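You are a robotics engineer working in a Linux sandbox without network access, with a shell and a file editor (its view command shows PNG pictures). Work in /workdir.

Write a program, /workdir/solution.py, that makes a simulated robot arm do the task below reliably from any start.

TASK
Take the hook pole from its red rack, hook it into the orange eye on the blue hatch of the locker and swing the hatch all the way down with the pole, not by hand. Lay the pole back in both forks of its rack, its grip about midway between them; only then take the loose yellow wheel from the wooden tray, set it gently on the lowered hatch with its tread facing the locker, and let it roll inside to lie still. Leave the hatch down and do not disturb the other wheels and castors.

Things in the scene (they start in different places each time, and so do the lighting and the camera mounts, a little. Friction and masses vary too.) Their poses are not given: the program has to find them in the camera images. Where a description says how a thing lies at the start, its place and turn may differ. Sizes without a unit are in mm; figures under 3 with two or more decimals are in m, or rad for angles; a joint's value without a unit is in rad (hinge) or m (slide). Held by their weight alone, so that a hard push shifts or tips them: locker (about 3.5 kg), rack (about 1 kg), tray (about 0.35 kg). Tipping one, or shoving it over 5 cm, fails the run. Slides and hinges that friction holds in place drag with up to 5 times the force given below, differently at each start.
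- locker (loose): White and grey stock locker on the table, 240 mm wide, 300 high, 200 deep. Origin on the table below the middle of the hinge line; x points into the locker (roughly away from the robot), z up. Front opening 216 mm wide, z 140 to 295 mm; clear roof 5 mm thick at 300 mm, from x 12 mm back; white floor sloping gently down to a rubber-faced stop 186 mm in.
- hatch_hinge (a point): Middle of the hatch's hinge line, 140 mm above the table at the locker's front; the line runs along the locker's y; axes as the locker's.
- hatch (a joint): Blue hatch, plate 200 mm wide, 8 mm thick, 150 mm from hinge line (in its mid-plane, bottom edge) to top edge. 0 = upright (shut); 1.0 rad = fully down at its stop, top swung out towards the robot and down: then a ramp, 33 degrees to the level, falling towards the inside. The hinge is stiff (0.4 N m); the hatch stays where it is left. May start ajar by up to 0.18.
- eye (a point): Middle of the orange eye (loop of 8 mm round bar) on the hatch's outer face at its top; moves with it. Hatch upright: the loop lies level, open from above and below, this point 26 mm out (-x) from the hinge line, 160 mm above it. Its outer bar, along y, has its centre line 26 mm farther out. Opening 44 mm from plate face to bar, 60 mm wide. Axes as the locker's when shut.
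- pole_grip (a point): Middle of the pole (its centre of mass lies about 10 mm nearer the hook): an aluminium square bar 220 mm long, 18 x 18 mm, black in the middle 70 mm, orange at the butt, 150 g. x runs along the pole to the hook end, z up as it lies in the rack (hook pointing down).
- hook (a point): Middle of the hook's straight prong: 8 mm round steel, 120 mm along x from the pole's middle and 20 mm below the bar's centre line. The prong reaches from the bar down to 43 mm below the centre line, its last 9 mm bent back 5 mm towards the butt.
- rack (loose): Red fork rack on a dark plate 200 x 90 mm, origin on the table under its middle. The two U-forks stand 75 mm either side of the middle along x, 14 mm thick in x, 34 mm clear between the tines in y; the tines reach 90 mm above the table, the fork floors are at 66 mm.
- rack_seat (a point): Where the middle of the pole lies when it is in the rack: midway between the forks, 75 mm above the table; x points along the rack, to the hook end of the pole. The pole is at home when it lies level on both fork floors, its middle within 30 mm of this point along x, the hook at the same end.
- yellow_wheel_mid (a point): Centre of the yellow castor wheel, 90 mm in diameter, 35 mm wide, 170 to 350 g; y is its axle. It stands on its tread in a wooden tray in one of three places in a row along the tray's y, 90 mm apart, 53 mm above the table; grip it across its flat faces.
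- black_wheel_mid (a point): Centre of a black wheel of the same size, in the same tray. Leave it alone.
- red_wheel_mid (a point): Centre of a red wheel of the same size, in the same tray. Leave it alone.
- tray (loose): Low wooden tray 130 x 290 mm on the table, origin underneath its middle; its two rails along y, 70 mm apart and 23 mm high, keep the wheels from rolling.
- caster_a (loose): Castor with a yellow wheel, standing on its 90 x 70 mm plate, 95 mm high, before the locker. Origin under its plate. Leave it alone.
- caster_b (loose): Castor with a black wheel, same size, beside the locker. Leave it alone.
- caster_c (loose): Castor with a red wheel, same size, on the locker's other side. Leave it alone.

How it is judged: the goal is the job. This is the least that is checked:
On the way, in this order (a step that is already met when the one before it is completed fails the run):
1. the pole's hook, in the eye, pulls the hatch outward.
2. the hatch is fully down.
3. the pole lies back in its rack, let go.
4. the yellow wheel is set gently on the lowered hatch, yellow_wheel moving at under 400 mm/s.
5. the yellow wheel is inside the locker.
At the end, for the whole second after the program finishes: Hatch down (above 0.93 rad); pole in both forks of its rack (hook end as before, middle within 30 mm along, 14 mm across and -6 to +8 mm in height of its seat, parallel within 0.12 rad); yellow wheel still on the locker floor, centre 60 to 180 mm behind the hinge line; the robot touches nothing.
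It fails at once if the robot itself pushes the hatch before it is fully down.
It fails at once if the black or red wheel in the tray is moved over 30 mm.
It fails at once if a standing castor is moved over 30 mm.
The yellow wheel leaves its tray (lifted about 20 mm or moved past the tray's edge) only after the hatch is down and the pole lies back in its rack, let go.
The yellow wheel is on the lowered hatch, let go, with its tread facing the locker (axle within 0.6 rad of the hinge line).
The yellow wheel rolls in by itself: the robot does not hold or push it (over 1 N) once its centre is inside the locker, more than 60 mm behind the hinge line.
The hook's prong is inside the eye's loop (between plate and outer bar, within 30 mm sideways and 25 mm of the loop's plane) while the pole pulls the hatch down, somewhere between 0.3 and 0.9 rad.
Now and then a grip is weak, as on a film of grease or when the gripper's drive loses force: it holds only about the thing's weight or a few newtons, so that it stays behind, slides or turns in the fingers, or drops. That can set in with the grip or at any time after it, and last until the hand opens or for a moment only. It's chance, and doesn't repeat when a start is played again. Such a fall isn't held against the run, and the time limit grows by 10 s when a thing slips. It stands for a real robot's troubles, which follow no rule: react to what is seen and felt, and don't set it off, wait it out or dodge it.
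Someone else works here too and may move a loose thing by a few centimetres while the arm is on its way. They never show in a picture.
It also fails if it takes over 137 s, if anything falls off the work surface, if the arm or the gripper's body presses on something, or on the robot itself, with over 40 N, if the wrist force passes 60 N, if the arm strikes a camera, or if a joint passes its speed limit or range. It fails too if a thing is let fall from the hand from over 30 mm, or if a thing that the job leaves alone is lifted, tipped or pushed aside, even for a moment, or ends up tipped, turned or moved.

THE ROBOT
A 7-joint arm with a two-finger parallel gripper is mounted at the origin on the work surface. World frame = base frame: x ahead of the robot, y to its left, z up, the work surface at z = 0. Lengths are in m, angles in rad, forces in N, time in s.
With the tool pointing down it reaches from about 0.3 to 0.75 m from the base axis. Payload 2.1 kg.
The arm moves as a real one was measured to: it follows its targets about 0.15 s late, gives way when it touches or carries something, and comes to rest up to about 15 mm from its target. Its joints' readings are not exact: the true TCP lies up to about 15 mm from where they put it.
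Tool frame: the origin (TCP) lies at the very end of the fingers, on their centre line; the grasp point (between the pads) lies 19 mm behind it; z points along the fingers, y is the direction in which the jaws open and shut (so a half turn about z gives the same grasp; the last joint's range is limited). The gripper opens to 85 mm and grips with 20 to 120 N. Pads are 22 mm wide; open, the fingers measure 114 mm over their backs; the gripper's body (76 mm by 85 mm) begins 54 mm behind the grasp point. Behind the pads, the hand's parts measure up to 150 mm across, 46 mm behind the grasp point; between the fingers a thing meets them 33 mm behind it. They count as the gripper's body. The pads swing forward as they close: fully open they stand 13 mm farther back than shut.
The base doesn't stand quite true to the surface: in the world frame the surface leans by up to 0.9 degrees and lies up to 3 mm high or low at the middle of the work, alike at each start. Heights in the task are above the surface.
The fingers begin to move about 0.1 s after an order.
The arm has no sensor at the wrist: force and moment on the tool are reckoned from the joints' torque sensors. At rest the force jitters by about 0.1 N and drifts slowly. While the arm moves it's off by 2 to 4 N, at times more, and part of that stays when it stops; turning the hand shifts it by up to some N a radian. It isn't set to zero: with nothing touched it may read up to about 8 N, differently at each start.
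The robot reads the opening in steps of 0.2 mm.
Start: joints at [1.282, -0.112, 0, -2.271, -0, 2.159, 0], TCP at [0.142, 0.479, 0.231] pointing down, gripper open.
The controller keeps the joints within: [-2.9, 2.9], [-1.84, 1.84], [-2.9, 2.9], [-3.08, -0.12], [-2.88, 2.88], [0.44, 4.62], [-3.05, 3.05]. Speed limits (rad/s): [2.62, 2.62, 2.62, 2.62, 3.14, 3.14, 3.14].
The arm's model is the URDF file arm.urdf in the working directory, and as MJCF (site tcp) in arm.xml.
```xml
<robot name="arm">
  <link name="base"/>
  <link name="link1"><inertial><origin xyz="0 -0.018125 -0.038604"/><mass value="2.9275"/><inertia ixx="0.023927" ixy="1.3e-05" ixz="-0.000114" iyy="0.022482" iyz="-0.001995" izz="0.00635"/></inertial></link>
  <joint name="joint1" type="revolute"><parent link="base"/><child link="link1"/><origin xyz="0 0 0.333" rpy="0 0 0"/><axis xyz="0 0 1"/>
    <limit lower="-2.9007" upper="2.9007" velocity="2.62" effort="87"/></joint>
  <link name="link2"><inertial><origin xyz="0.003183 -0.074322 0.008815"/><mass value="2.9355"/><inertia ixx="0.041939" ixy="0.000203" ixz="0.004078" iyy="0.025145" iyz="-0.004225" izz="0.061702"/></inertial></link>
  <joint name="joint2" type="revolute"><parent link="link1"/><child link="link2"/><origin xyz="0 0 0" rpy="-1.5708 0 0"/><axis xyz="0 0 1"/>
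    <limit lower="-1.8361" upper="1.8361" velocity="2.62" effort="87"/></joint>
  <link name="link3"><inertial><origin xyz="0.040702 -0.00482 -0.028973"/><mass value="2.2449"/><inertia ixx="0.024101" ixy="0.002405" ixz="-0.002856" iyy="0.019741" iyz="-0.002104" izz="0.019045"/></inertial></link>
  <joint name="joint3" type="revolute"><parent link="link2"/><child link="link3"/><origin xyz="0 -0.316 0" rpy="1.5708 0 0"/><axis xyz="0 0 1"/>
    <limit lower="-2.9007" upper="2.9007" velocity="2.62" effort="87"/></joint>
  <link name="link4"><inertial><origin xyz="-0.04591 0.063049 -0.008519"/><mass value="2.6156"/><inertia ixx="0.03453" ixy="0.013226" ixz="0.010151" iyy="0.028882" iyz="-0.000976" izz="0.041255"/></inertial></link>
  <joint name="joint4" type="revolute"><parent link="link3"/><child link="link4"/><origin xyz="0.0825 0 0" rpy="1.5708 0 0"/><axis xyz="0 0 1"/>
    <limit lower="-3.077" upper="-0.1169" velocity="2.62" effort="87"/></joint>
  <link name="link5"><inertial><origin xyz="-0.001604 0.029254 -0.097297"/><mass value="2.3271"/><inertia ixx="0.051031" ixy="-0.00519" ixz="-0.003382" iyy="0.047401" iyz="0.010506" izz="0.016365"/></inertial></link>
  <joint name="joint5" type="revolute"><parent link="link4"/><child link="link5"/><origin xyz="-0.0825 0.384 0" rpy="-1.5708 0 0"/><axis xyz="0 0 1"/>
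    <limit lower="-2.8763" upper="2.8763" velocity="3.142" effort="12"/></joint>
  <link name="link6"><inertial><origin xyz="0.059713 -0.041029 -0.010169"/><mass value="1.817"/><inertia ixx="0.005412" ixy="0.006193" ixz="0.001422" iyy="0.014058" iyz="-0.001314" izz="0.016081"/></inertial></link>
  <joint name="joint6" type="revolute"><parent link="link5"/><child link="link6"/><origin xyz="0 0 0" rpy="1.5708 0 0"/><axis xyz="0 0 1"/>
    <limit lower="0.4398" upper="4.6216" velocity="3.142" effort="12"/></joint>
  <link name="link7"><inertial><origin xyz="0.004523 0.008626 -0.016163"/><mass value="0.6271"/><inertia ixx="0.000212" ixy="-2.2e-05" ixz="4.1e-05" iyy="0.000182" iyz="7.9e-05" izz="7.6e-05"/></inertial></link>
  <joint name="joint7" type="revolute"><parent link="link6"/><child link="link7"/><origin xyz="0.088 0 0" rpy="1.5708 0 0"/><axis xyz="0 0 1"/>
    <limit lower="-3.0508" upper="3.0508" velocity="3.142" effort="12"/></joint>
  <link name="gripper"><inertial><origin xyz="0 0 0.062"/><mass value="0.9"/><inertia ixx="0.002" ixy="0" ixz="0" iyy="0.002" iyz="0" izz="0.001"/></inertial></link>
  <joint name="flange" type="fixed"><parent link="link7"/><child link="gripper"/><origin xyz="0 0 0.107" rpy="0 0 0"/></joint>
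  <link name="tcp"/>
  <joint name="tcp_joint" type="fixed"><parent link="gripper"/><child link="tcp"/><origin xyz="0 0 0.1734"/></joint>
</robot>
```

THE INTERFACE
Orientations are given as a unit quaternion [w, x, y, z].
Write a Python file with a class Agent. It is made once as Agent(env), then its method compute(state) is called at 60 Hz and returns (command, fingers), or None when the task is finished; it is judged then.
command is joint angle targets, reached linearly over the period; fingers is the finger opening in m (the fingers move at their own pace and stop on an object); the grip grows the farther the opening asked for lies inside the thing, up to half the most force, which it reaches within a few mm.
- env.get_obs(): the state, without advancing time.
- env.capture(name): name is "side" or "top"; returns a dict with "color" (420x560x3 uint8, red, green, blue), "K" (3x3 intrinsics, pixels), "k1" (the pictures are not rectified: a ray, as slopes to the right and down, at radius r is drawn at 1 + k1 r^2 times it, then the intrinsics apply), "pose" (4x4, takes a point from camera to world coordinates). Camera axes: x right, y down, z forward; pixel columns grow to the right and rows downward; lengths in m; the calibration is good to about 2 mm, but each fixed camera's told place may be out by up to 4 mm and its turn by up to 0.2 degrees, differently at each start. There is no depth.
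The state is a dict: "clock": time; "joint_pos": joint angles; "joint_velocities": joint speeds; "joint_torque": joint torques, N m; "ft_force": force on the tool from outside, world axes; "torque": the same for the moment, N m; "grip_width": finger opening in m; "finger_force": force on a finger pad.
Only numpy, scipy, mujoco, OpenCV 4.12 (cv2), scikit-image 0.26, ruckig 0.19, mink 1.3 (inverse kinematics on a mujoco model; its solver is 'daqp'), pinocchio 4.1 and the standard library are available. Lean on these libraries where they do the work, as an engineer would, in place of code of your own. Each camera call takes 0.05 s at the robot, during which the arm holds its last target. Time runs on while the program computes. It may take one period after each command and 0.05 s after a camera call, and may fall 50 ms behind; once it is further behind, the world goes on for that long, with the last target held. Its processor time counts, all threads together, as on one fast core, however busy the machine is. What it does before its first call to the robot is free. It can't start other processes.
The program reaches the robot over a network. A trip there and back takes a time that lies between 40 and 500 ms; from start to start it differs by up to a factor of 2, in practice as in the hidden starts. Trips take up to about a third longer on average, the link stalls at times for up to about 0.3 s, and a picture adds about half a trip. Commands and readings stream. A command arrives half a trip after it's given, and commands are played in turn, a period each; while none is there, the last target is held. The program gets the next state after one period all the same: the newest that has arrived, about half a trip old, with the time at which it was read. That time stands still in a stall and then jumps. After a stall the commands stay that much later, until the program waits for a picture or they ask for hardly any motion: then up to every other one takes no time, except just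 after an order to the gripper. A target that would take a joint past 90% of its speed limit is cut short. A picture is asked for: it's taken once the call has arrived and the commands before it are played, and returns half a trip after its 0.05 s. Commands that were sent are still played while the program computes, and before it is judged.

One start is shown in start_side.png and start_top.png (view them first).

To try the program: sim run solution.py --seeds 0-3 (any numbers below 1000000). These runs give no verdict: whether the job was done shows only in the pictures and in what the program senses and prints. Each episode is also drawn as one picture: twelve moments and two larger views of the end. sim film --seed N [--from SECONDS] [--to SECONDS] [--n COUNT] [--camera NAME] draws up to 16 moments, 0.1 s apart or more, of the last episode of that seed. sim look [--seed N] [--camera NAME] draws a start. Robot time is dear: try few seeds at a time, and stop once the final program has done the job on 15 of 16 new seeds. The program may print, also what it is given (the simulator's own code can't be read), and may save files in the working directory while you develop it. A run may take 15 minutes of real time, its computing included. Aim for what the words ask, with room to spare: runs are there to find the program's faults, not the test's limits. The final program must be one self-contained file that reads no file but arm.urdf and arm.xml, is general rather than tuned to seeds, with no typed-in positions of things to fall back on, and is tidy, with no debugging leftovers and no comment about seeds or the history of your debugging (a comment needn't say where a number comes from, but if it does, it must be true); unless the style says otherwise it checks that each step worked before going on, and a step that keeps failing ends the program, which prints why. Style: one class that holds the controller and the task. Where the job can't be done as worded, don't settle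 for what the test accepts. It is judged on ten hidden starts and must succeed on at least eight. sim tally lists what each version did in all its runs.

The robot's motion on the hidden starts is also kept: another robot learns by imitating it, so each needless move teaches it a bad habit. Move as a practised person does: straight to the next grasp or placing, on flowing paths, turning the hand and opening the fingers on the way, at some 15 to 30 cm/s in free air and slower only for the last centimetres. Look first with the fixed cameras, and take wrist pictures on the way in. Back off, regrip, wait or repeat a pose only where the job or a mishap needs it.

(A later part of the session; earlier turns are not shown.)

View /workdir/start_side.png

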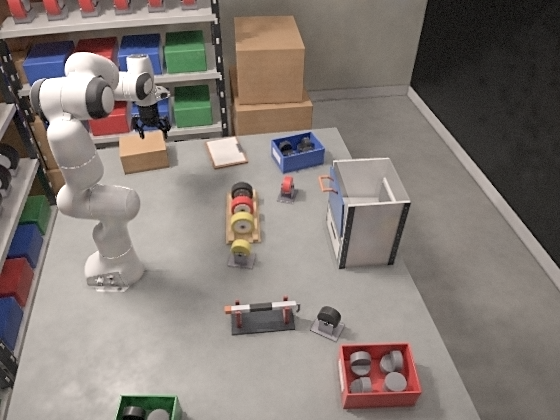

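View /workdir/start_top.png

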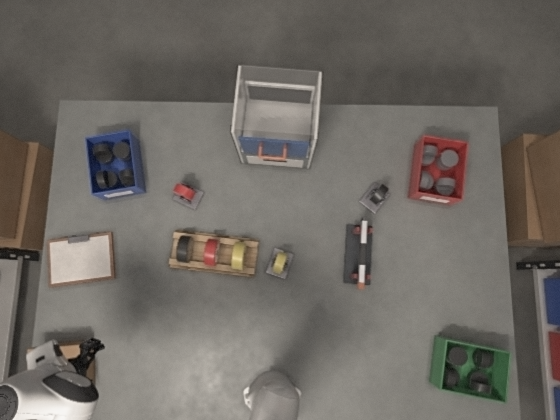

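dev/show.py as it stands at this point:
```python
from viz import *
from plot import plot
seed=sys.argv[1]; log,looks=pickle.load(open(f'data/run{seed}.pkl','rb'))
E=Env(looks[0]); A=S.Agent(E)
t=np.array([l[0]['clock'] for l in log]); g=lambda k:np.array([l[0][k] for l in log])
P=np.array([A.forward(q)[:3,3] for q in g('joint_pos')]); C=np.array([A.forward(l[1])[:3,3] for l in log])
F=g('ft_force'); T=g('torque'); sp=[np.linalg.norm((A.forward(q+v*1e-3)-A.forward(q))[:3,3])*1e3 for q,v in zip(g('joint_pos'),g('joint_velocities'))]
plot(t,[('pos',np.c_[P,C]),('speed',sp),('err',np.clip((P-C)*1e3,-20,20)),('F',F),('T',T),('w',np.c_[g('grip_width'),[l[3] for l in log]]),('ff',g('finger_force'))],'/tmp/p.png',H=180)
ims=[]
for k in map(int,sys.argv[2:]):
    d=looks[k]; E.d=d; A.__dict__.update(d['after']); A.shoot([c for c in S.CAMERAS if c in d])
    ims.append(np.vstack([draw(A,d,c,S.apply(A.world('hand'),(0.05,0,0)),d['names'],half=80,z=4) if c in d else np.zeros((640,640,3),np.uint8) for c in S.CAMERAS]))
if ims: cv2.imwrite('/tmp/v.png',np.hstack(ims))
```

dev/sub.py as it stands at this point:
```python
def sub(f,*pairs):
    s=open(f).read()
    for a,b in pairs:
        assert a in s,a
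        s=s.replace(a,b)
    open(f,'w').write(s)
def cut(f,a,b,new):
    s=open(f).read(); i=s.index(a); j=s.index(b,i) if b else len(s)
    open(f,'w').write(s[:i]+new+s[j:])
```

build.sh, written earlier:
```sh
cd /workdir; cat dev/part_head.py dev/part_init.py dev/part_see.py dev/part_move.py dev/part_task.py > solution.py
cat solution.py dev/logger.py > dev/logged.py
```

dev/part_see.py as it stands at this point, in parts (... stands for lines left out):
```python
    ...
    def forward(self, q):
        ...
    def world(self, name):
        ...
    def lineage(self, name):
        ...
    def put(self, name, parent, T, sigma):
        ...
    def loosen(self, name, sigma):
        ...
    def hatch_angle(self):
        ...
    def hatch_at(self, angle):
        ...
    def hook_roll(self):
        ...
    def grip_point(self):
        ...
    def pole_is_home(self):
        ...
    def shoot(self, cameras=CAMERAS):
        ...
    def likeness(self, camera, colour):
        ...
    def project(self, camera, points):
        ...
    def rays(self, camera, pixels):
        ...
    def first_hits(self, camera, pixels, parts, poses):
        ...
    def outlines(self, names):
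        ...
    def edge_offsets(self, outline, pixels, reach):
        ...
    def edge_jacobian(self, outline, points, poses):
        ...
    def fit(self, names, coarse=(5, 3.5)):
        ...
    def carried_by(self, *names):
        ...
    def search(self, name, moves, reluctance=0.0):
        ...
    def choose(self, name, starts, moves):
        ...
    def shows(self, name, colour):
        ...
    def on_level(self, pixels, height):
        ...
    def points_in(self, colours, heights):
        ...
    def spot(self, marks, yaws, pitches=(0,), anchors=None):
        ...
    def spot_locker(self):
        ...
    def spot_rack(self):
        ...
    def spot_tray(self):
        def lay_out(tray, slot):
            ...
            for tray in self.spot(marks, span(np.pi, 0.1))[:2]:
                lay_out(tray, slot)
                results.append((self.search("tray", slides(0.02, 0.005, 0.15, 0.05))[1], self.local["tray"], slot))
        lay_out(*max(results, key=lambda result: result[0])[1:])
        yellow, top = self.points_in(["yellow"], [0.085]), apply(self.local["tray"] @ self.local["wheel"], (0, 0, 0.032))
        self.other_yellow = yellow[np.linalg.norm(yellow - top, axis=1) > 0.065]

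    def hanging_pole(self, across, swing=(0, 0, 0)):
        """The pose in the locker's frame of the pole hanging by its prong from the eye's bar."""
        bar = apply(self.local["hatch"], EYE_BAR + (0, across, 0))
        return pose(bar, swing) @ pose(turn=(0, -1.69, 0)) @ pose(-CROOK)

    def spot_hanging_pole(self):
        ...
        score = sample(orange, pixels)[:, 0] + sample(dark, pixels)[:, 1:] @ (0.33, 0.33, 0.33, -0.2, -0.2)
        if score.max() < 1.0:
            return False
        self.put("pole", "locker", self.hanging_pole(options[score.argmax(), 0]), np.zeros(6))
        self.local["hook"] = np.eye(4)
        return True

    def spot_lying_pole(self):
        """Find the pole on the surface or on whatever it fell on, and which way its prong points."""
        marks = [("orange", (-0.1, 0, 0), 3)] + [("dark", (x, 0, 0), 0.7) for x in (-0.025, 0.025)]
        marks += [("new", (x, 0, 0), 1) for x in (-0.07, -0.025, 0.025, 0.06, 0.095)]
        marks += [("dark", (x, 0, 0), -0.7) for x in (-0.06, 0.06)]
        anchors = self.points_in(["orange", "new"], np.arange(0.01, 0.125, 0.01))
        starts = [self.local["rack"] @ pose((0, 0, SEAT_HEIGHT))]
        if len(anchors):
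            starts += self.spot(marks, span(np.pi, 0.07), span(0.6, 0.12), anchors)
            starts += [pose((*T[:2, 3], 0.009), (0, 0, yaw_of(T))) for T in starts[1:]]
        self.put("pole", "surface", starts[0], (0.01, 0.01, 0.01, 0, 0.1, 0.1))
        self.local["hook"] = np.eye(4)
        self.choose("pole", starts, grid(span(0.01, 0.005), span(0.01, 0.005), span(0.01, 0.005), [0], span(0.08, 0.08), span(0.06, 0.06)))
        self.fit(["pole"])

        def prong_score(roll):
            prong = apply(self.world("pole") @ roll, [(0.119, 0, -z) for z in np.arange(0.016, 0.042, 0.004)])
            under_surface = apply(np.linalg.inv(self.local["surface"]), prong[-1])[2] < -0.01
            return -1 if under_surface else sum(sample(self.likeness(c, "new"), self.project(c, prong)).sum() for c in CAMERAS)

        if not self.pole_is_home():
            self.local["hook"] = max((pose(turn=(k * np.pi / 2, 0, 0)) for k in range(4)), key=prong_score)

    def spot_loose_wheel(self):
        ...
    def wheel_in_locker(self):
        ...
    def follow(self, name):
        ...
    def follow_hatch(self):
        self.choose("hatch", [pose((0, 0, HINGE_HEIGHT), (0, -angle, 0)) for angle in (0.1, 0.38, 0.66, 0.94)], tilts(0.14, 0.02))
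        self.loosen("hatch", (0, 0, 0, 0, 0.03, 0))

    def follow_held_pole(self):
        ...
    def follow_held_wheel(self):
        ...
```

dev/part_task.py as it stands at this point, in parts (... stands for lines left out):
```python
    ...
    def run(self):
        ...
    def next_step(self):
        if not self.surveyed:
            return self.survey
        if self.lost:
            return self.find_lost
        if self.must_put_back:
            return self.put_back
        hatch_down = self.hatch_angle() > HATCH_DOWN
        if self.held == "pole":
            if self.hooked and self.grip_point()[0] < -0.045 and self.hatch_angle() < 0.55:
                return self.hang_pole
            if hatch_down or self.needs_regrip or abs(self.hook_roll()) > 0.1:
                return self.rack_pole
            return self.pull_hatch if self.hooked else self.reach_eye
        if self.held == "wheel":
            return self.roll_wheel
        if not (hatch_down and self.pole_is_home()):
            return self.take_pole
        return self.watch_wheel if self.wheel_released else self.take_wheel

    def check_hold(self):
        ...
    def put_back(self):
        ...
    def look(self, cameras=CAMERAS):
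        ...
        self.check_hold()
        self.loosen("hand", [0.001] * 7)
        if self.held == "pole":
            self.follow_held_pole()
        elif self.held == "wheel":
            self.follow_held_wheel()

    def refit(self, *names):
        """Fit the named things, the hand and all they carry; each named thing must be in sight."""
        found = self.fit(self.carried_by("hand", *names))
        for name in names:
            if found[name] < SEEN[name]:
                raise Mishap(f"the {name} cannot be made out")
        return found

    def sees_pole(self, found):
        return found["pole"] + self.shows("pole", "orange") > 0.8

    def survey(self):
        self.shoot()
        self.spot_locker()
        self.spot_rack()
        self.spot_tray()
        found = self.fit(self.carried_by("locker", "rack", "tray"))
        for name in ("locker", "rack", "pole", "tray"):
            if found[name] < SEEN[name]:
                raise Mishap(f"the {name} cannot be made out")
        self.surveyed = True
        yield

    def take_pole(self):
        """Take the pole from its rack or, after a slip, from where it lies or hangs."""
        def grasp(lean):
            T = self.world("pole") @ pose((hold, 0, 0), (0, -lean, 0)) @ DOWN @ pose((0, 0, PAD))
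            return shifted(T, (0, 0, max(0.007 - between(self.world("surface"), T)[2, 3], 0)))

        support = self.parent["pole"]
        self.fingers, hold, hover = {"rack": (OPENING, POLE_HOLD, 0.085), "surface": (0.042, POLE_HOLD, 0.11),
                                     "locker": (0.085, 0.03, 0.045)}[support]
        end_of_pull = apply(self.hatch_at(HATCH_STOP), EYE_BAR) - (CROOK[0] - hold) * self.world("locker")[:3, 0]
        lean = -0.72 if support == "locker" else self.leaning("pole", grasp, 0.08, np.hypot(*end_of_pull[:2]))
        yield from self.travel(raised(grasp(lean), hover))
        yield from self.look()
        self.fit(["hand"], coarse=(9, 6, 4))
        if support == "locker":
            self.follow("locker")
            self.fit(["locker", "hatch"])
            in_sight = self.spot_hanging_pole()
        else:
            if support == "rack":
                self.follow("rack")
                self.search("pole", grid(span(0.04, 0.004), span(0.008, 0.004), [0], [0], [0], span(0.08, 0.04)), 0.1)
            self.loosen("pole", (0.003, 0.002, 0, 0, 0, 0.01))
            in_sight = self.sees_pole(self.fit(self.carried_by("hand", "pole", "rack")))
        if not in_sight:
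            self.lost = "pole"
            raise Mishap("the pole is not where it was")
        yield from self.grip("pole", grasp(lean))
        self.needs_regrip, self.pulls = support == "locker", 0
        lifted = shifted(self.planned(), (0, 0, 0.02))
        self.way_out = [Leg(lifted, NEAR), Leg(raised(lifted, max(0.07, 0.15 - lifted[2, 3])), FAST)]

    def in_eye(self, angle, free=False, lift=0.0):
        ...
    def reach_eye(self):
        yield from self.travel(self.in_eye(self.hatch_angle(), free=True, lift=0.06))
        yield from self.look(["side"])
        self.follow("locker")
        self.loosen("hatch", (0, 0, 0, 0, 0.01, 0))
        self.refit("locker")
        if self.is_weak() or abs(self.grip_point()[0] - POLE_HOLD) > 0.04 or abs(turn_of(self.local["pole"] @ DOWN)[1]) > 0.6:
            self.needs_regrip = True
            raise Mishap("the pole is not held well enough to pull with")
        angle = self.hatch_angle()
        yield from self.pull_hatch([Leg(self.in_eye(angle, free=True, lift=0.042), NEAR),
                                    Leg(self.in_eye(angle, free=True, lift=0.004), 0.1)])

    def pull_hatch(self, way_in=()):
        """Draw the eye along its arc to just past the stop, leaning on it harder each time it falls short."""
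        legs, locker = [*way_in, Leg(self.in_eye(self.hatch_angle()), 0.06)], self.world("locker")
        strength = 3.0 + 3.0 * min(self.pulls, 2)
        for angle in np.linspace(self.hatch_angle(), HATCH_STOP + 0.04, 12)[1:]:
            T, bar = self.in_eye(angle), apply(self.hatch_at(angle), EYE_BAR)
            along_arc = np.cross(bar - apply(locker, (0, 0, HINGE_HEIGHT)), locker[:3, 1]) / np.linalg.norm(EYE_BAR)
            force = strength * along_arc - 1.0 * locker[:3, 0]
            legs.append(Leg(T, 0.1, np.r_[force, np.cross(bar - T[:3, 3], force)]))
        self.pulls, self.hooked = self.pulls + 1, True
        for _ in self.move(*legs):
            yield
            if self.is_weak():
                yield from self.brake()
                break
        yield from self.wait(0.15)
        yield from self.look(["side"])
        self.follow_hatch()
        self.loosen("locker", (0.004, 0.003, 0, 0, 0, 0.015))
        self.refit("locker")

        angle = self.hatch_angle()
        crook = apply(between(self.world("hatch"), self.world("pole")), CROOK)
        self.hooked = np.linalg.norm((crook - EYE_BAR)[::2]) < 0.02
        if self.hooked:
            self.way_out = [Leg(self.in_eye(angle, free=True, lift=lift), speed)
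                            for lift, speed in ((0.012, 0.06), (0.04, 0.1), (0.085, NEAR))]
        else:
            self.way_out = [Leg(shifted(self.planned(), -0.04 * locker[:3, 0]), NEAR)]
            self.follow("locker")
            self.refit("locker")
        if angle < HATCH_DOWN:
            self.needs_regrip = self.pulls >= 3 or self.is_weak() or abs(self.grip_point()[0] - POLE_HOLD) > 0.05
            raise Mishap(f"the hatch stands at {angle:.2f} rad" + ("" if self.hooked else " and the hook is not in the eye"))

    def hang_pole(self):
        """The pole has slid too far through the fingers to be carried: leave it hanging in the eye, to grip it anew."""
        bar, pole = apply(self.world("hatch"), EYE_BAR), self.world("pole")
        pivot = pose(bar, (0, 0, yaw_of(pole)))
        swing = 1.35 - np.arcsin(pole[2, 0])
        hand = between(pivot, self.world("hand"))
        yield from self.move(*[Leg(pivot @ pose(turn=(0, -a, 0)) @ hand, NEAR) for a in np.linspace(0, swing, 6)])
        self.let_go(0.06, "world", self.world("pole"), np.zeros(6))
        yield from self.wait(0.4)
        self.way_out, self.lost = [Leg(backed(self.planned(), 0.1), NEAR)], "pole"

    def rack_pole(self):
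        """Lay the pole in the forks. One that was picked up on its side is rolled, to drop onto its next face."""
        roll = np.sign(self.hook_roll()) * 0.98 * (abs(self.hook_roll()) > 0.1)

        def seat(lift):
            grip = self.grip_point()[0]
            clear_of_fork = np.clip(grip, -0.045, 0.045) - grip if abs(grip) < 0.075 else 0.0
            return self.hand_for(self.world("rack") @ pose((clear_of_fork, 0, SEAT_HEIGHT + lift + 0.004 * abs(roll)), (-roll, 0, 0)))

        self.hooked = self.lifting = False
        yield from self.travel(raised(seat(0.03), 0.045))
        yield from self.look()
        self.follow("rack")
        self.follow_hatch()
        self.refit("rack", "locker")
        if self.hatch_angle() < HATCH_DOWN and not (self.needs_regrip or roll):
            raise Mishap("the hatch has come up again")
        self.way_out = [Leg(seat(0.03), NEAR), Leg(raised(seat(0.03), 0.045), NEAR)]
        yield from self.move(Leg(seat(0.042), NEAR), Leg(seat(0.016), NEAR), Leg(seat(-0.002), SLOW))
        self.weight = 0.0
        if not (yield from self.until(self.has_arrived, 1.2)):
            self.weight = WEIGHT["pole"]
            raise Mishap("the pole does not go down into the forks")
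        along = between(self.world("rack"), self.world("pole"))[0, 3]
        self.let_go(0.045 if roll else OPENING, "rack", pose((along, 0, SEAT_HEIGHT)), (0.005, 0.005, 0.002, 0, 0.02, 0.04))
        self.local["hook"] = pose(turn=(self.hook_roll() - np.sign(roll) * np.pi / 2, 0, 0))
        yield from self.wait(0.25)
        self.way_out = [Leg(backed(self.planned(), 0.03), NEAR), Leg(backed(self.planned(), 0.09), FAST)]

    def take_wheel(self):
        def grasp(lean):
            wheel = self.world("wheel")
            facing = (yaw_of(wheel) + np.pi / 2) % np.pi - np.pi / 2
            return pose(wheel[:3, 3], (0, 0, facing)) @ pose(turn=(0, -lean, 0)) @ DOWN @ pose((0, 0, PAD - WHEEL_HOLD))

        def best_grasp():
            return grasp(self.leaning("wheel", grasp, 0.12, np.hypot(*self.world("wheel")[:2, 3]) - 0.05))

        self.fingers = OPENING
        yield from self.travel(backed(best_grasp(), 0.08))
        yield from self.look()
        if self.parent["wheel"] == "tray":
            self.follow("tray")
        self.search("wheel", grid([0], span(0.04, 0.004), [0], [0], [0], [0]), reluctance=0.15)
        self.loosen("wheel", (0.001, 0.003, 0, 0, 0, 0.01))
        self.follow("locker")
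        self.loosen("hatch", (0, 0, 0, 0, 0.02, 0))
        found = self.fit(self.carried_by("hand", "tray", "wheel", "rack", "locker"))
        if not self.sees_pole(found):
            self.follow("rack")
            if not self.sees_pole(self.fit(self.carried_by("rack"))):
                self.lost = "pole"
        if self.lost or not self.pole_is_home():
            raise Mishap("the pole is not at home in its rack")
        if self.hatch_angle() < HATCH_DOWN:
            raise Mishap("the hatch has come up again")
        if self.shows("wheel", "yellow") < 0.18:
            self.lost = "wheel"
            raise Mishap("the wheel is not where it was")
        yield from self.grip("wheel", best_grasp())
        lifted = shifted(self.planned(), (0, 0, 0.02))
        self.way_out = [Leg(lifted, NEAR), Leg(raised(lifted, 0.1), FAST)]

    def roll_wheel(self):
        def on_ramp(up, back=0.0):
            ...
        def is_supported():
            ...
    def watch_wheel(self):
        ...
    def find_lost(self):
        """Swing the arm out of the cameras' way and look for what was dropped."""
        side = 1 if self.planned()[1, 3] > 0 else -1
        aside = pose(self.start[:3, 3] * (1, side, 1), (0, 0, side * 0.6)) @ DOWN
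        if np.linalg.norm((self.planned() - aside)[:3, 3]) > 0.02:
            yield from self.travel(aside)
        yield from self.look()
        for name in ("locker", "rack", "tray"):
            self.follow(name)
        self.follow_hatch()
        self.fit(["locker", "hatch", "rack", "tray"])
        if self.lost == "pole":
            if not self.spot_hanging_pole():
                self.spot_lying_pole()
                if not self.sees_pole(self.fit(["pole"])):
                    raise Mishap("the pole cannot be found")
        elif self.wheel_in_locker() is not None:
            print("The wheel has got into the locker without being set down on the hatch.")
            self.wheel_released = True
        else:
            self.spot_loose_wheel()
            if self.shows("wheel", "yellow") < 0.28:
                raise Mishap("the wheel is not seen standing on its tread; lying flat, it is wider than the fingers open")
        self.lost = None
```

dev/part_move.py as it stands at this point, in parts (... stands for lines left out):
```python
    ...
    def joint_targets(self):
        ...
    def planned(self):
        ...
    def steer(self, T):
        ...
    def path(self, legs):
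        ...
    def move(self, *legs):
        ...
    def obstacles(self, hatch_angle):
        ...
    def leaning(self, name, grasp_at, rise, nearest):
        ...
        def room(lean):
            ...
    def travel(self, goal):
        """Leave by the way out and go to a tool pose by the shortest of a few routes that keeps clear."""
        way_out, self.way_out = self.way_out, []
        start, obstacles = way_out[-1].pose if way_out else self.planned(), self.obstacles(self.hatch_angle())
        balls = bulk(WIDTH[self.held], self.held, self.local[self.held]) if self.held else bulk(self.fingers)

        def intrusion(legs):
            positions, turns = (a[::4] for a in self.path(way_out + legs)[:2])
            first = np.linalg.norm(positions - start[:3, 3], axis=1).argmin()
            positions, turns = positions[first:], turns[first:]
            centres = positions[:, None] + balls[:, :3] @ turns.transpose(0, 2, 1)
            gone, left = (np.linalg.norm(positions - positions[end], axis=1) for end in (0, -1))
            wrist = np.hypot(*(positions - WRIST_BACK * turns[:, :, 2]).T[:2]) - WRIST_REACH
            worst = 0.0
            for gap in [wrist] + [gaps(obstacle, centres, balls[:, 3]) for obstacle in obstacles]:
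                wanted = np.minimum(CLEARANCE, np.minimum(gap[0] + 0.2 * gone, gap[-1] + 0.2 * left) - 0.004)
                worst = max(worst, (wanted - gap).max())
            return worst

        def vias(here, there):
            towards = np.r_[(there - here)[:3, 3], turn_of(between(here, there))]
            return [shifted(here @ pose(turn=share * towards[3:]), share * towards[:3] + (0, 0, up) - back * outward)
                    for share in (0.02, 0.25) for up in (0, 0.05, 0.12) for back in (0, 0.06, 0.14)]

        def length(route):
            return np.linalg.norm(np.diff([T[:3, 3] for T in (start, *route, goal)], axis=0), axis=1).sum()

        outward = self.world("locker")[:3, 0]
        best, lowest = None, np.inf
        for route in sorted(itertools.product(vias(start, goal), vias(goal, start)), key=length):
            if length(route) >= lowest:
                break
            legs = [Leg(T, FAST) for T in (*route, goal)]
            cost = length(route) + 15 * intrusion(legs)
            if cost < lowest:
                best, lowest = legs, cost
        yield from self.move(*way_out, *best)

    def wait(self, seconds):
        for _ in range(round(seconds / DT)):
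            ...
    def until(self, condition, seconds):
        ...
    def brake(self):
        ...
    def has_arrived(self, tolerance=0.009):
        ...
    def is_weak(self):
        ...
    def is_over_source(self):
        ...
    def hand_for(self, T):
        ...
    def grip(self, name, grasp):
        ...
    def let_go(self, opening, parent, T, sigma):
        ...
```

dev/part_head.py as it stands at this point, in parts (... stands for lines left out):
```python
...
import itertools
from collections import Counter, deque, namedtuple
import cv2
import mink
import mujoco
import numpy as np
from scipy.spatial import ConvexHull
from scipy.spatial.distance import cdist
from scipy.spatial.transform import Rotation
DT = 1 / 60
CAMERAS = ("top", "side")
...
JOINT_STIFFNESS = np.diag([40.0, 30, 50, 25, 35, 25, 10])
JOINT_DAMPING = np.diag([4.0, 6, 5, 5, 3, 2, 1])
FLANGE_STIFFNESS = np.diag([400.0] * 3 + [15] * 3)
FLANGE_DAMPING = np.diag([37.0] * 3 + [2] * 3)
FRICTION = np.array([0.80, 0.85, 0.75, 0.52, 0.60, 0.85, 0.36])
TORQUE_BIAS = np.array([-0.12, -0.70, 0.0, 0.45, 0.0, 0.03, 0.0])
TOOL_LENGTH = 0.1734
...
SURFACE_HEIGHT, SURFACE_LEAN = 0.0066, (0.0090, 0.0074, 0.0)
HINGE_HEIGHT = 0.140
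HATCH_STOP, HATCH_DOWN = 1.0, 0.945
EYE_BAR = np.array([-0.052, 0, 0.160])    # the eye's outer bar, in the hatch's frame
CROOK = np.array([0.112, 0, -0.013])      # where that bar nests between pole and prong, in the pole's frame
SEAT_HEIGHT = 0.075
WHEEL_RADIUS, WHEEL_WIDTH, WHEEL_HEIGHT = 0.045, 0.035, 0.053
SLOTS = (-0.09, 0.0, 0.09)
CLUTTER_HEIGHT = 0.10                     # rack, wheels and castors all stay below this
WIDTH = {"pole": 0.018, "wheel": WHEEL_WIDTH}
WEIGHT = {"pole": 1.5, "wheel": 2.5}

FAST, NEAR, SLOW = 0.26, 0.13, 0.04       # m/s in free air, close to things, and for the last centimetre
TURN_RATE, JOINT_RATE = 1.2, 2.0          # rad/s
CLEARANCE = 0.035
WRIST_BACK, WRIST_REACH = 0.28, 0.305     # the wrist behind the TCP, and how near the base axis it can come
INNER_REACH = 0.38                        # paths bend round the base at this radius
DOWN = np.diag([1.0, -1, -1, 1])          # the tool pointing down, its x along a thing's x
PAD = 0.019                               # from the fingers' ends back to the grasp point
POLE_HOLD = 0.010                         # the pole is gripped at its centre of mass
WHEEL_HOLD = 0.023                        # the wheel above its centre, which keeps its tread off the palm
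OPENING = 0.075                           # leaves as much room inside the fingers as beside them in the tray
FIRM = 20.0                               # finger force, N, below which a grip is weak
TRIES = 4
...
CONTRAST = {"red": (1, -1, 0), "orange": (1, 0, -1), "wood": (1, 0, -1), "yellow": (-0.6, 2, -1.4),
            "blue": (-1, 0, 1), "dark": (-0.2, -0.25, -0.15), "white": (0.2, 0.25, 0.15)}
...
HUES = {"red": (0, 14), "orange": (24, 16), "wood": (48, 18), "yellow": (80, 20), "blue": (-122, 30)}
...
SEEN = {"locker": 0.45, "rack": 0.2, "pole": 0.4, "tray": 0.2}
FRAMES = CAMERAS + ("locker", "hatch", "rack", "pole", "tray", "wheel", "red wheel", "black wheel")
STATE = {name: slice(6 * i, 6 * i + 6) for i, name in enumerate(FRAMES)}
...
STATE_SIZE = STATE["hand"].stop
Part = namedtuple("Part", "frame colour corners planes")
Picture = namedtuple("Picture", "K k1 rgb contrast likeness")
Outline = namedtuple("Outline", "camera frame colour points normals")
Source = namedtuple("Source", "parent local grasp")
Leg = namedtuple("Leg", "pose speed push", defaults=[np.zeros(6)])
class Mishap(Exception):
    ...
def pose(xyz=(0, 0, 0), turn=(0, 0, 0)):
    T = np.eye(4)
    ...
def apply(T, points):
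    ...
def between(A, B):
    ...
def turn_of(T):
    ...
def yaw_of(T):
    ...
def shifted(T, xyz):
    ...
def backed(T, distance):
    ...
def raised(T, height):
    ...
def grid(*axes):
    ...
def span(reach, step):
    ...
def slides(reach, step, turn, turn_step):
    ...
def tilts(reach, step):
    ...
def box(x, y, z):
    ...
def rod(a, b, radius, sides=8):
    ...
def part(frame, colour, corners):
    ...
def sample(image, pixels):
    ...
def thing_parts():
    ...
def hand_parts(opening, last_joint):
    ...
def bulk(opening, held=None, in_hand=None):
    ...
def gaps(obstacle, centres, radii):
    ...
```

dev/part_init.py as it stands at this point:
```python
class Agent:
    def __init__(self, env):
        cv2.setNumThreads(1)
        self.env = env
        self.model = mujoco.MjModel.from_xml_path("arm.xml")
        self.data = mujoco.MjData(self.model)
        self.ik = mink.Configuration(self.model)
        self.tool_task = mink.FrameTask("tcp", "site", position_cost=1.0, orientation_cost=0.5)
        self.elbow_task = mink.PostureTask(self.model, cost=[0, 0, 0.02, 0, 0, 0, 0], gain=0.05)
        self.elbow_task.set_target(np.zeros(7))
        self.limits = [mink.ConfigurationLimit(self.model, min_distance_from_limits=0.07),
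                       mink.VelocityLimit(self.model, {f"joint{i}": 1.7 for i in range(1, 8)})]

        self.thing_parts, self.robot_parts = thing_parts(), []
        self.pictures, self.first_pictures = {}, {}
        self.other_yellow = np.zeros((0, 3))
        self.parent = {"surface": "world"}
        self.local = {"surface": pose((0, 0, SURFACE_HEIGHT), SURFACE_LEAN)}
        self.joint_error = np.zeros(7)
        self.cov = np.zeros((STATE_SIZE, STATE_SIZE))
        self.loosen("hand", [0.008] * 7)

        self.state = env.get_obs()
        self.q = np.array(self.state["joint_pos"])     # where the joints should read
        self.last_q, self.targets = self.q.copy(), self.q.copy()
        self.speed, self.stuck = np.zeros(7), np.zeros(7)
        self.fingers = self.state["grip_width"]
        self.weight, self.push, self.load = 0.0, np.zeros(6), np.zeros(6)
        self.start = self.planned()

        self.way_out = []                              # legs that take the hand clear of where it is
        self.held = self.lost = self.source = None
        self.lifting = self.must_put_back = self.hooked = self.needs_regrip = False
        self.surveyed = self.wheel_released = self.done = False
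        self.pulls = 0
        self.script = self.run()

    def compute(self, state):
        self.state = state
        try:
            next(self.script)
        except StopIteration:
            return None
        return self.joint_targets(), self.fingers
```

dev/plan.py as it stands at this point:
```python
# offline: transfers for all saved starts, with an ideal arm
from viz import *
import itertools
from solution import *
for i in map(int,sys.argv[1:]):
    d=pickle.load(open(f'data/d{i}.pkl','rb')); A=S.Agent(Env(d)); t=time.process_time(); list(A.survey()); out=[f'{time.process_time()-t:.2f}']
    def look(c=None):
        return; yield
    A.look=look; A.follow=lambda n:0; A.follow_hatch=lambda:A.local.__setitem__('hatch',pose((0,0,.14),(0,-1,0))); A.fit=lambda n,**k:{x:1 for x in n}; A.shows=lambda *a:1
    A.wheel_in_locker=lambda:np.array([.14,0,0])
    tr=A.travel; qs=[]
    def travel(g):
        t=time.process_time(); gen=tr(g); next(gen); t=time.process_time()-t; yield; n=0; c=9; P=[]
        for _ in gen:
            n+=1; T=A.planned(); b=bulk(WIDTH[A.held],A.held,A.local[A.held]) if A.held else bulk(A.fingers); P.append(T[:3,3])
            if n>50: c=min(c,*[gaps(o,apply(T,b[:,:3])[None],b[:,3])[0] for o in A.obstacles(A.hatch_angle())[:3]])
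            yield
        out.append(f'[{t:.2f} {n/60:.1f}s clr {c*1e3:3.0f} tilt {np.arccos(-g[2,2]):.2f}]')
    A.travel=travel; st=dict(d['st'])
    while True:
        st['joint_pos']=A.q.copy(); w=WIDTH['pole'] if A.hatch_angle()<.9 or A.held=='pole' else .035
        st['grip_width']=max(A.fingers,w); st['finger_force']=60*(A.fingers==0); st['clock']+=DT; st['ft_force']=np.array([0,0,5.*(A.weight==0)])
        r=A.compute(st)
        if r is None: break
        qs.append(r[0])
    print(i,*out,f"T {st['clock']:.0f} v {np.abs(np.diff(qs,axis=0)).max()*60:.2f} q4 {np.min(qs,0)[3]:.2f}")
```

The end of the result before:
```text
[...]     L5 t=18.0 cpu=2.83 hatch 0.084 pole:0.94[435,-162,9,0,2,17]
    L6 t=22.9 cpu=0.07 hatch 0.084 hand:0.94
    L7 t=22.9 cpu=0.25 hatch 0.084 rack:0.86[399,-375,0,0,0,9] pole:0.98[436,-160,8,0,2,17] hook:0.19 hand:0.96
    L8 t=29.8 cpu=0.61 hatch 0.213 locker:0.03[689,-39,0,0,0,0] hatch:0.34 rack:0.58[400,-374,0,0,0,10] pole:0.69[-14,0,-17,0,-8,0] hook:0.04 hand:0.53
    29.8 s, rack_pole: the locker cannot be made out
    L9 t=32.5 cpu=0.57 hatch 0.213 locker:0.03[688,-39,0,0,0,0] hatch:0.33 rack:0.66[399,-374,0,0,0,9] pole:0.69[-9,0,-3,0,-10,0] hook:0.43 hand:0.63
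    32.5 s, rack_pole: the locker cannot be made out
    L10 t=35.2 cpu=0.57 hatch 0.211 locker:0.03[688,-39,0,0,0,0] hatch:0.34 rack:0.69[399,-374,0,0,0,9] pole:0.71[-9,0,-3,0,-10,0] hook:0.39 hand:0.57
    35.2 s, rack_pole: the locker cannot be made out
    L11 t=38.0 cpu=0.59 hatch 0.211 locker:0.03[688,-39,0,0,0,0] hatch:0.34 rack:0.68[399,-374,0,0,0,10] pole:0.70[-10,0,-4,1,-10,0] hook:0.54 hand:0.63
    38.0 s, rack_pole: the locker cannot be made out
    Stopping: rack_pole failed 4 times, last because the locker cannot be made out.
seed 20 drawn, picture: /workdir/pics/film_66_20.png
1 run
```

```bash
cd /workdir; sim film --seed 22 --from 28.5 --to 38.4 --n 12; python dev/show.py 20 8 9; cp /tmp/v.png /tmp/v20.png;  python dev/show.py 22 5 7
```

View /tmp/v.png

View /tmp/v20.png

View /workdir/pics/part_2_22.png

```text
picture: /workdir/pics/part_2_22.png
```

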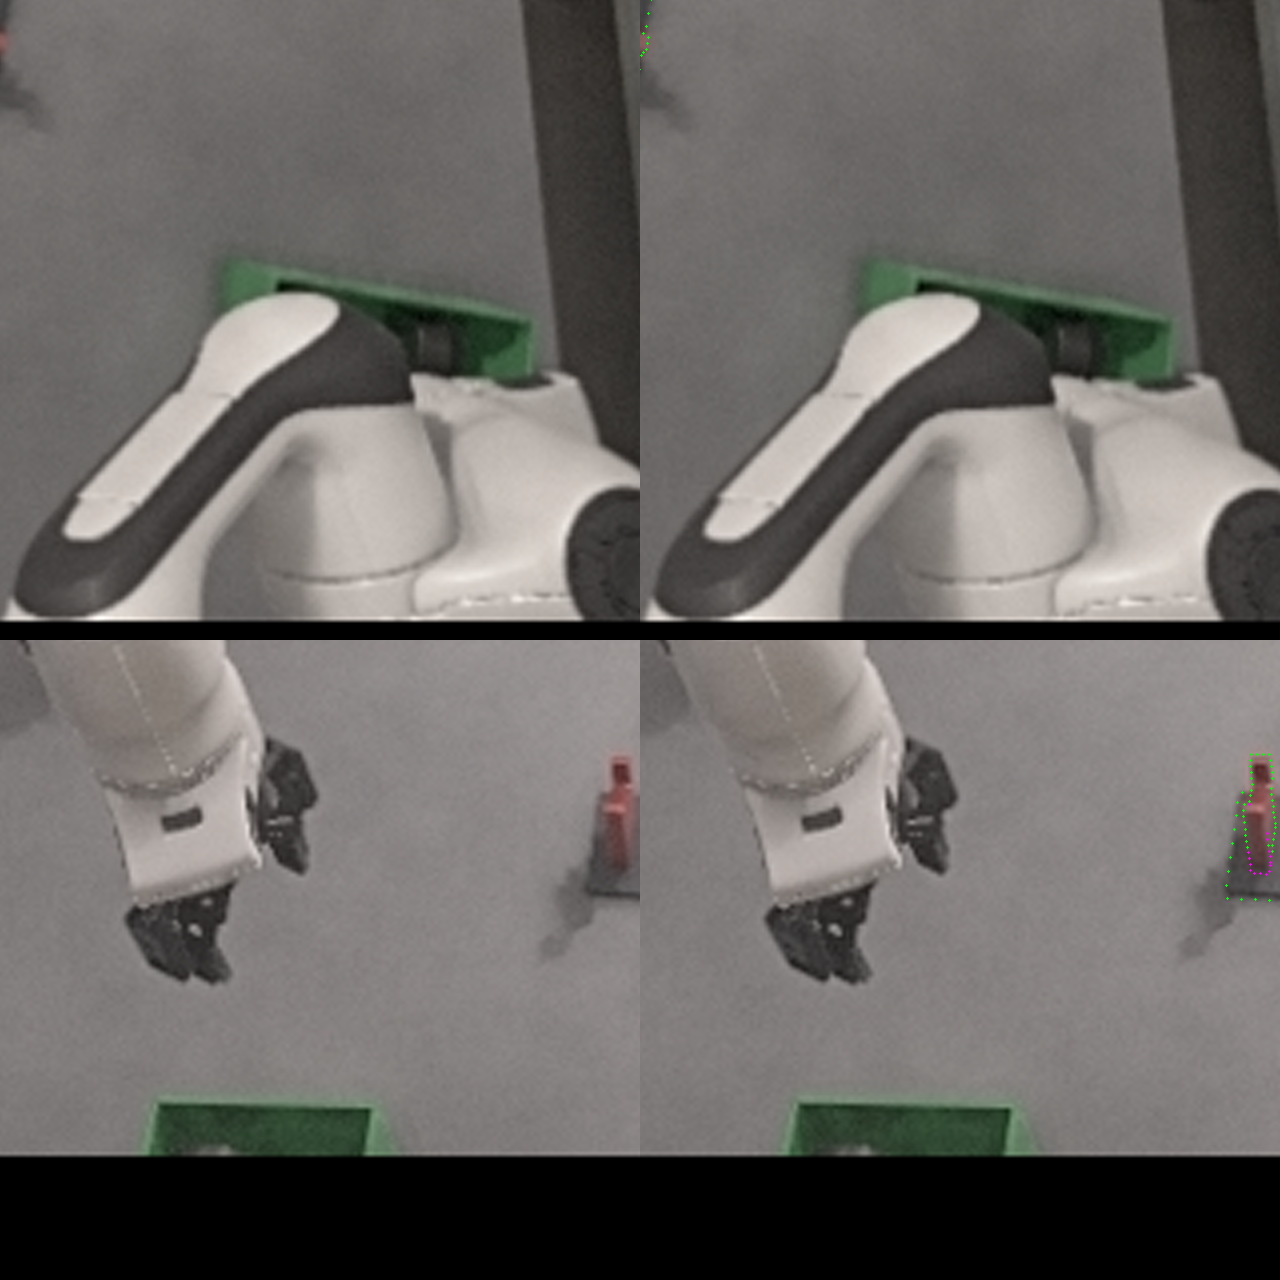

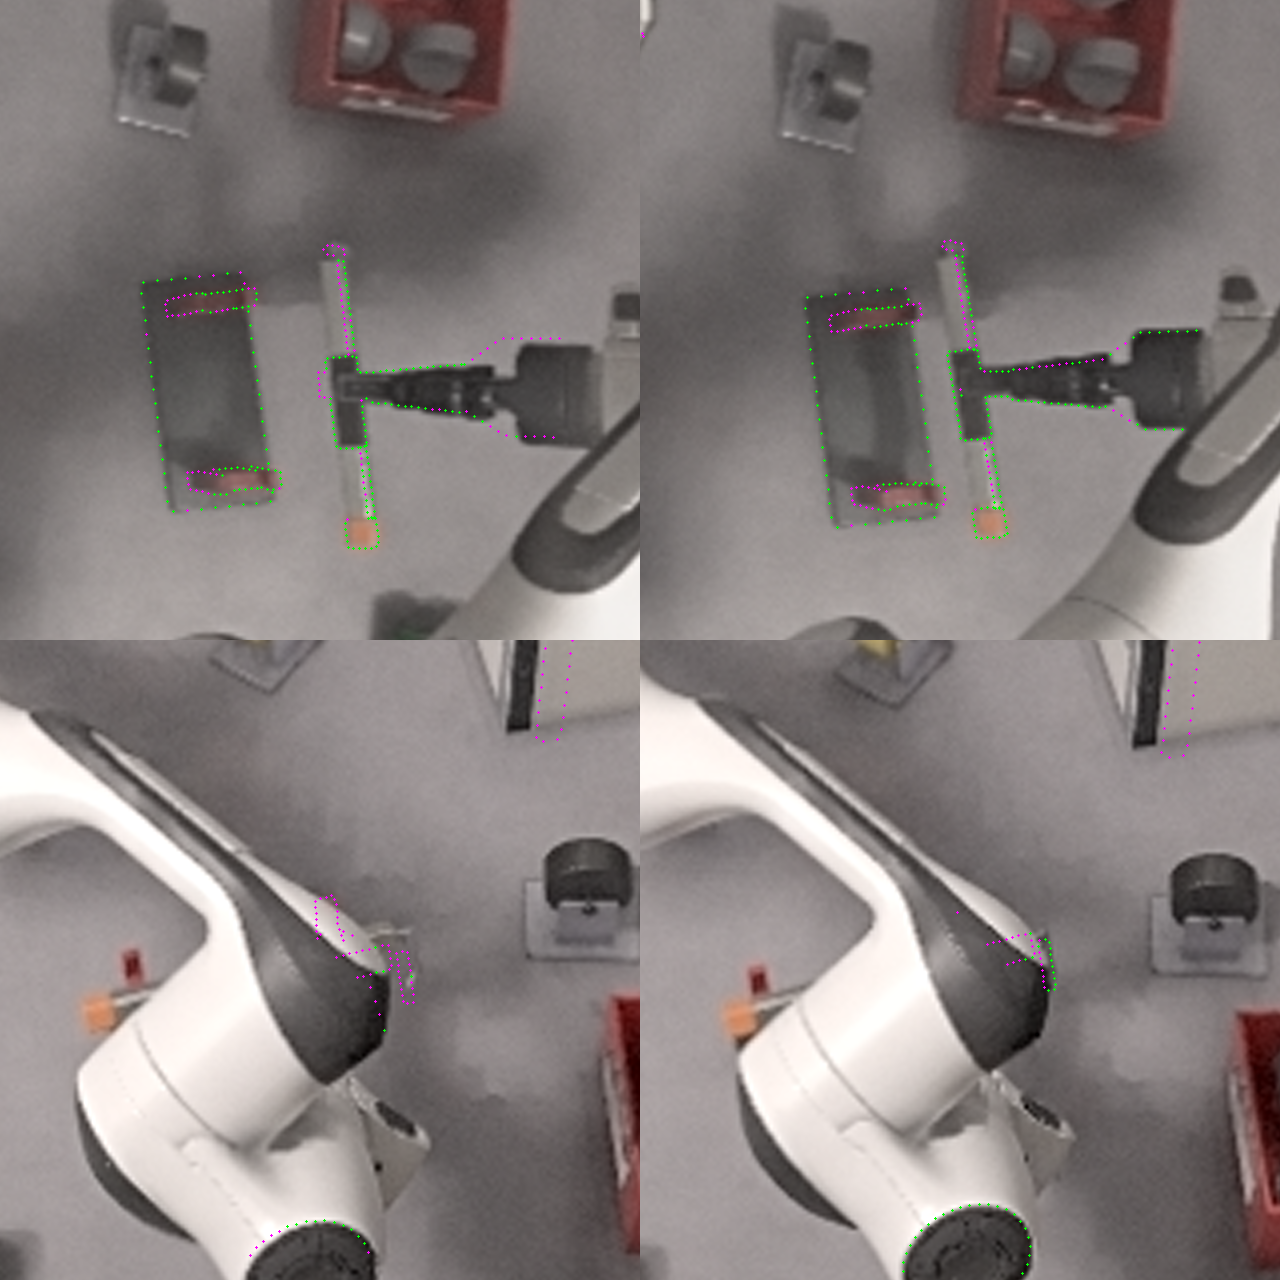

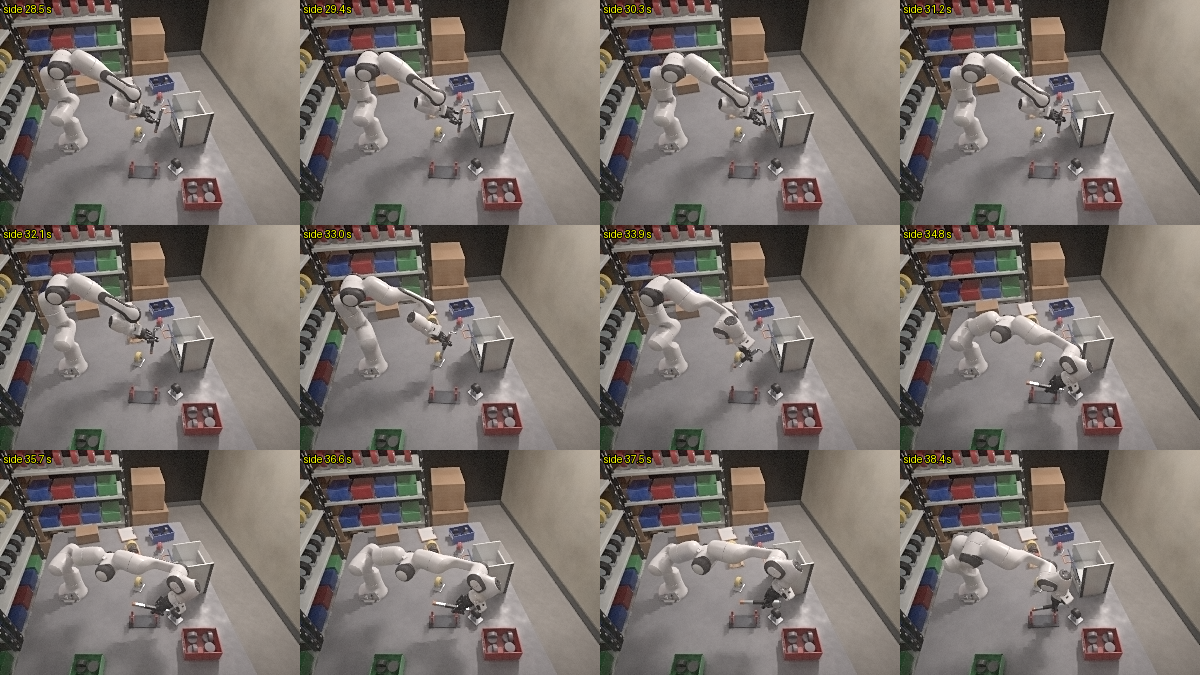

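```bash
cd /workdir; python - <<'E'
import sys; sys.path.insert(0,'/workdir/dev')
from sub import *
S='dev/part_see.py'; T='dev/part_task.py'; H='dev/part_head.py'; M='dev/part_move.py'
cut(S,'    def hanging_pole','    def spot_lying_pole','')
cut(T,'    def hang_pole','    def rack_pole','')
cut(T,'            if self.hooked and self.grip_point()','            if hatch_down or','')
cut(T,'    def take_pole','        lifted = shifted','''    def take_pole(self):
        """Take the pole from its rack or, after a slip, from where it fell."""
        def grasp(lean):
            T = self.world("pole") @ pose((POLE_HOLD, 0, 0), (0, -lean, 0)) @ DOWN @ pose((0, 0, PAD))
            return shifted(T, (0, 0, max(0.004 - between(self.world("surface"), T)[2, 3], 0)))

        in_rack = self.parent["pole"] == "rack"
        end_of_pull = apply(self.hatch_at(HATCH_STOP), EYE_BAR) - (CROOK[0] - POLE_HOLD) * self.world("locker")[:3, 0]
        lean = self.leaning("pole", grasp, 0.08, np.hypot(*end_of_pull[:2]))
        self.fingers = OPENING if in_rack else 0.042
        yield from self.travel(raised(grasp(lean), max(0.085, 0.125 - grasp(lean)[2, 3])))
        yield from self.look()
        self.fit(["hand"], coarse=(9, 6, 4))
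        if in_rack:
            self.follow("rack")
            self.search("pole", grid(span(0.04, 0.004), span(0.008, 0.004), [0], [0], [0], span(0.08, 0.04)), reluctance=0.1)
        self.loosen("pole", (0.003, 0.002, 0, 0, 0, 0.01))
        if not self.sees_pole(self.fit(self.carried_by("hand", "rack" if in_rack else "pole"))):
            self.lost = "pole"
            raise Mishap("the pole is not where it was")
        yield from self.grip("pole", grasp(lean))
        self.needs_regrip, self.pulls = not in_rack, 0
''')
cut(T,'    def refit(','    def sees_pole','''    def locate(self, *names):
        """Bring the hand, the named things and all they carry up to date; the things must be in sight."""
        for name in names:
            self.follow(name)
        if "locker" in names:
            self.follow_hatch()
        self.require(self.fit(self.carried_by("hand", *names)), names)

    def require(self, found, names):
        for name in names:
            if found[name] < SEEN[name]:
                raise Mishap(f"the {name} cannot be made out")

''')
cut(T,'        found = self.fit(self.carried_by("locker", "rack", "tray"))','        self.surveyed = True','        self.require(self.fit(self.carried_by("locker", "rack", "tray")), SEEN)\n')
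sub(T,('''        self.follow("locker")
        self.loosen("hatch", (0, 0, 0, 0, 0.01, 0))
        self.refit("locker")''','        self.locate("locker")'),
('''        self.follow_hatch()
        self.loosen("locker", (0.004, 0.003, 0, 0, 0, 0.015))
        self.refit("locker")''','''        self.follow_hatch()
        self.locate("locker")'''),
('''            self.follow("locker")
            self.refit("locker")
        if angle''','        if angle'),
('''        self.follow("rack")
        self.follow_hatch()
        self.refit("rack", "locker")''','        self.locate("rack", "locker")'),
('''            self.follow("locker")
            self.refit("locker")''','            self.locate("locker")'),
('''        self.follow("locker")
        self.refit("locker")''','        self.locate("locker")'),
('''        for name in ("locker", "rack", "tray"):
            self.follow(name)
        self.follow_hatch()
        self.fit(["locker", "hatch", "rack", "tray"])
''','''        self.follow_hatch()
        self.locate("locker", "rack", "tray")
'''),
('''            if not self.spot_hanging_pole():
                self.spot_lying_pole()
                if not self.sees_pole(self.fit(["pole"])):
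                    raise Mishap("the pole cannot be found")''','''            self.spot_lying_pole()
            if not self.sees_pole(self.fit(["pole"])):
                raise Mishap("the pole is not seen lying anywhere it could be picked up; it may hang in the eye")'''),
('''            clear_of_fork = np.clip(grip, -0.045, 0.045) - grip if abs(grip) < 0.075 else 0.0
''','''            clear_of_fork = (min(grip, -0.102) if grip < -0.075 else np.clip(grip, -0.048, 0.048)) - grip
'''))
sub(S,('''        self.choose("hatch", [pose((0, 0, HINGE_HEIGHT), (0, -angle, 0)) for angle in (0.1, 0.38, 0.66, 0.94)], tilts(0.14, 0.02))
''','''        self.choose("hatch", [pose((0, 0, HINGE_HEIGHT), (0, -angle, 0)) for angle in (0.1, 0.38, 0.66, 0.94)], tilts(0.14, 0.02))
'''))
sub(T,('''        if "locker" in names:
            self.follow_hatch()
''','''        if "locker" in names:
            self.search("hatch", tilts(0.2, 0.02), reluctance=0.1)
            self.loosen("hatch", (0, 0, 0, 0, 0.02, 0))
'''))
sub(M,('''        yield from self.move(*way_out, *best)
''','''        yield from self.move(*way_out, *best)
        if np.linalg.norm(turn_of(between(start, goal))) > 0.8:    # the wrist is slow to settle after a wide turn
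            yield from self.wait(0.5)
'''))
sub(H,('= 1.2, 2.0 ','= 0.9, 2.0 '))
sub('dev/part_init.py',('cost=[0, 0, 0.02, 0, 0, 0, 0], gain=0.05','cost=[0, 0, 0.02, 0, 0.02, 0, 0], gain=0.02'),('elbow_task','posture_task'))
sub(M,('elbow_task','posture_task'))
sub('dev/plan.py',("q4 {np.min(qs,0)[3]:.2f}","q4 {np.min(qs,0)[3]:.2f} q3,5 {np.abs(qs).max(0)[[2,4]].round(2)} q6 {np.max(qs,0)[5]:.2f} e {E[0]*1e3:.1f}"),
("    A.travel=travel;","""    E=[0]; s0=A.steer
    def steer(T): s0(T); E[0]=max(E[0],np.linalg.norm((A.planned()-T)[:3,3]))
    A.steer=steer
    A.travel=travel;"""),("A.shows=lambda *a:1","A.shows=lambda *a:1; A.search=lambda *a,**k:0"))
E
sh dev/build.sh; export OMP_NUM_THREADS=1; python dev/plan.py 0 8 9 14 17 19 21 26 30 33 34| grep -v Done
```

```text
0 0.81 [0.01 4.5s clr 207 tilt 0.17] [0.05 2.9s clr  23 tilt 0.17] [0.02 3.1s clr  -8 tilt 0.17] [0.01 4.2s clr  55 tilt 0.18] [0.04 3.1s clr  28 tilt 0.34] T 29 v 1.49 q4 -2.82 q3,5 [0.12 0.21] q6 2.69 e 0.0
8 0.88 [0.01 2.8s clr  95 tilt 0.11] [0.06 2.2s clr  21 tilt 0.12] [0.10 2.9s clr  -8 tilt 0.11] [0.01 3.3s clr  36 tilt 0.14] [0.05 3.2s clr  28 tilt 0.34] T 26 v 1.24 q4 -2.75 q3,5 [0.09 0.18] q6 2.77 e 0.0
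9 0.78 [0.38 4.1s clr 137 tilt 0.46] [0.06 2.2s clr  21 tilt 0.47] [0.09 2.5s clr  -8 tilt 0.46] [0.01 3.0s clr  29 tilt 0.06] [0.05 3.1s clr  28 tilt 0.34] T 27 v 2.00 q4 -3.02 q3,5 [1.22 1.02] q6 3.30 e 5.5
14 0.94 [0.01 3.8s clr 146 tilt 0.04] [0.03 2.5s clr  22 tilt 0.04] [0.02 2.6s clr  -8 tilt 0.04] [0.01 2.3s clr  41 tilt 0.16] [0.08 2.3s clr  28 tilt 0.34] T 25 v 1.60 q4 -2.77 q3,5 [0.04 0.18] q6 2.86 e 0.0
17 0.79 [0.01 4.5s clr 161 tilt 0.18] [0.06 2.9s clr  23 tilt 0.17] [0.02 3.1s clr  -8 tilt 0.18] [0.04 2.9s clr  35 tilt 0.40] [0.08 2.3s clr  16 tilt 0.34] T 27 v 2.00 q4 -2.89 q3,5 [0.45 1.16] q6 3.07 e 0.1
19 0.81 [0.01 4.1s clr 127 tilt 0.08] [0.05 2.6s clr  22 tilt 0.08] [0.02 2.9s clr  -8 tilt 0.08] [0.20 3.3s clr  29 tilt 0.55] [0.11 2.6s clr  28 tilt 0.34] T 27 v 2.00 q4 -2.82 q3,5 [1.24 1.64] q6 3.10 e 15.9
21 0.81 [0.01 2.5s clr 289 tilt 0.01] [0.05 2.8s clr  23 tilt 0.01] [0.01 2.9s clr  -8 tilt 0.01] [0.01 2.6s clr  75 tilt 0.18] [0.06 2.3s clr  28 tilt 0.34] T 25 v 1.42 q4 -2.69 q3,5 [0.07 0.27] q6 2.87 e 0.0
26 0.82 [0.01 4.0s clr 124 tilt 0.17] [0.09 2.7s clr  22 tilt 0.17] [0.06 3.1s clr  -8 tilt 0.17] [0.01 3.1s clr  35 tilt 0.00] [0.05 2.6s clr  28 tilt 0.34] T 27 v 1.61 q4 -2.81 q3,5 [0.09 0.17] q6 2.80 e 0.0
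30 0.76 [0.01 4.6s clr 107 tilt 0.12] [0.07 2.5s clr  22 tilt 0.12] [0.03 2.9s clr  -8 tilt 0.12] [0.02 4.2s clr  45 tilt 0.02] [0.04 3.5s clr  28 tilt 0.34] T 29 v 1.44 q4 -2.85 q3,5 [0.07 0.2 ] q6 2.67 e 0.0
33 0.97 [0.01 2.7s clr  46 tilt 0.05] [0.13 2.8s clr  22 tilt 0.06] [0.06 3.2s clr  -8 tilt 0.05] [0.19 4.2s clr  37 tilt 0.05] [0.05 3.1s clr  28 tilt 0.34] T 28 v 1.70 q4 -2.90 q3,5 [0.04 0.12] q6 2.69 e 0.0
34 0.94 [0.01 4.0s clr 123 tilt 0.08] [0.06 2.2s clr  22 tilt 0.08] [0.03 2.4s clr  -8 tilt 0.08] [0.01 2.7s clr  44 tilt 0.12] [0.05 2.9s clr  28 tilt 0.34] T 26 v 1.87 q4 -2.79 q3,5 [0.07 0.17] q6 2.80 e 0.0
```

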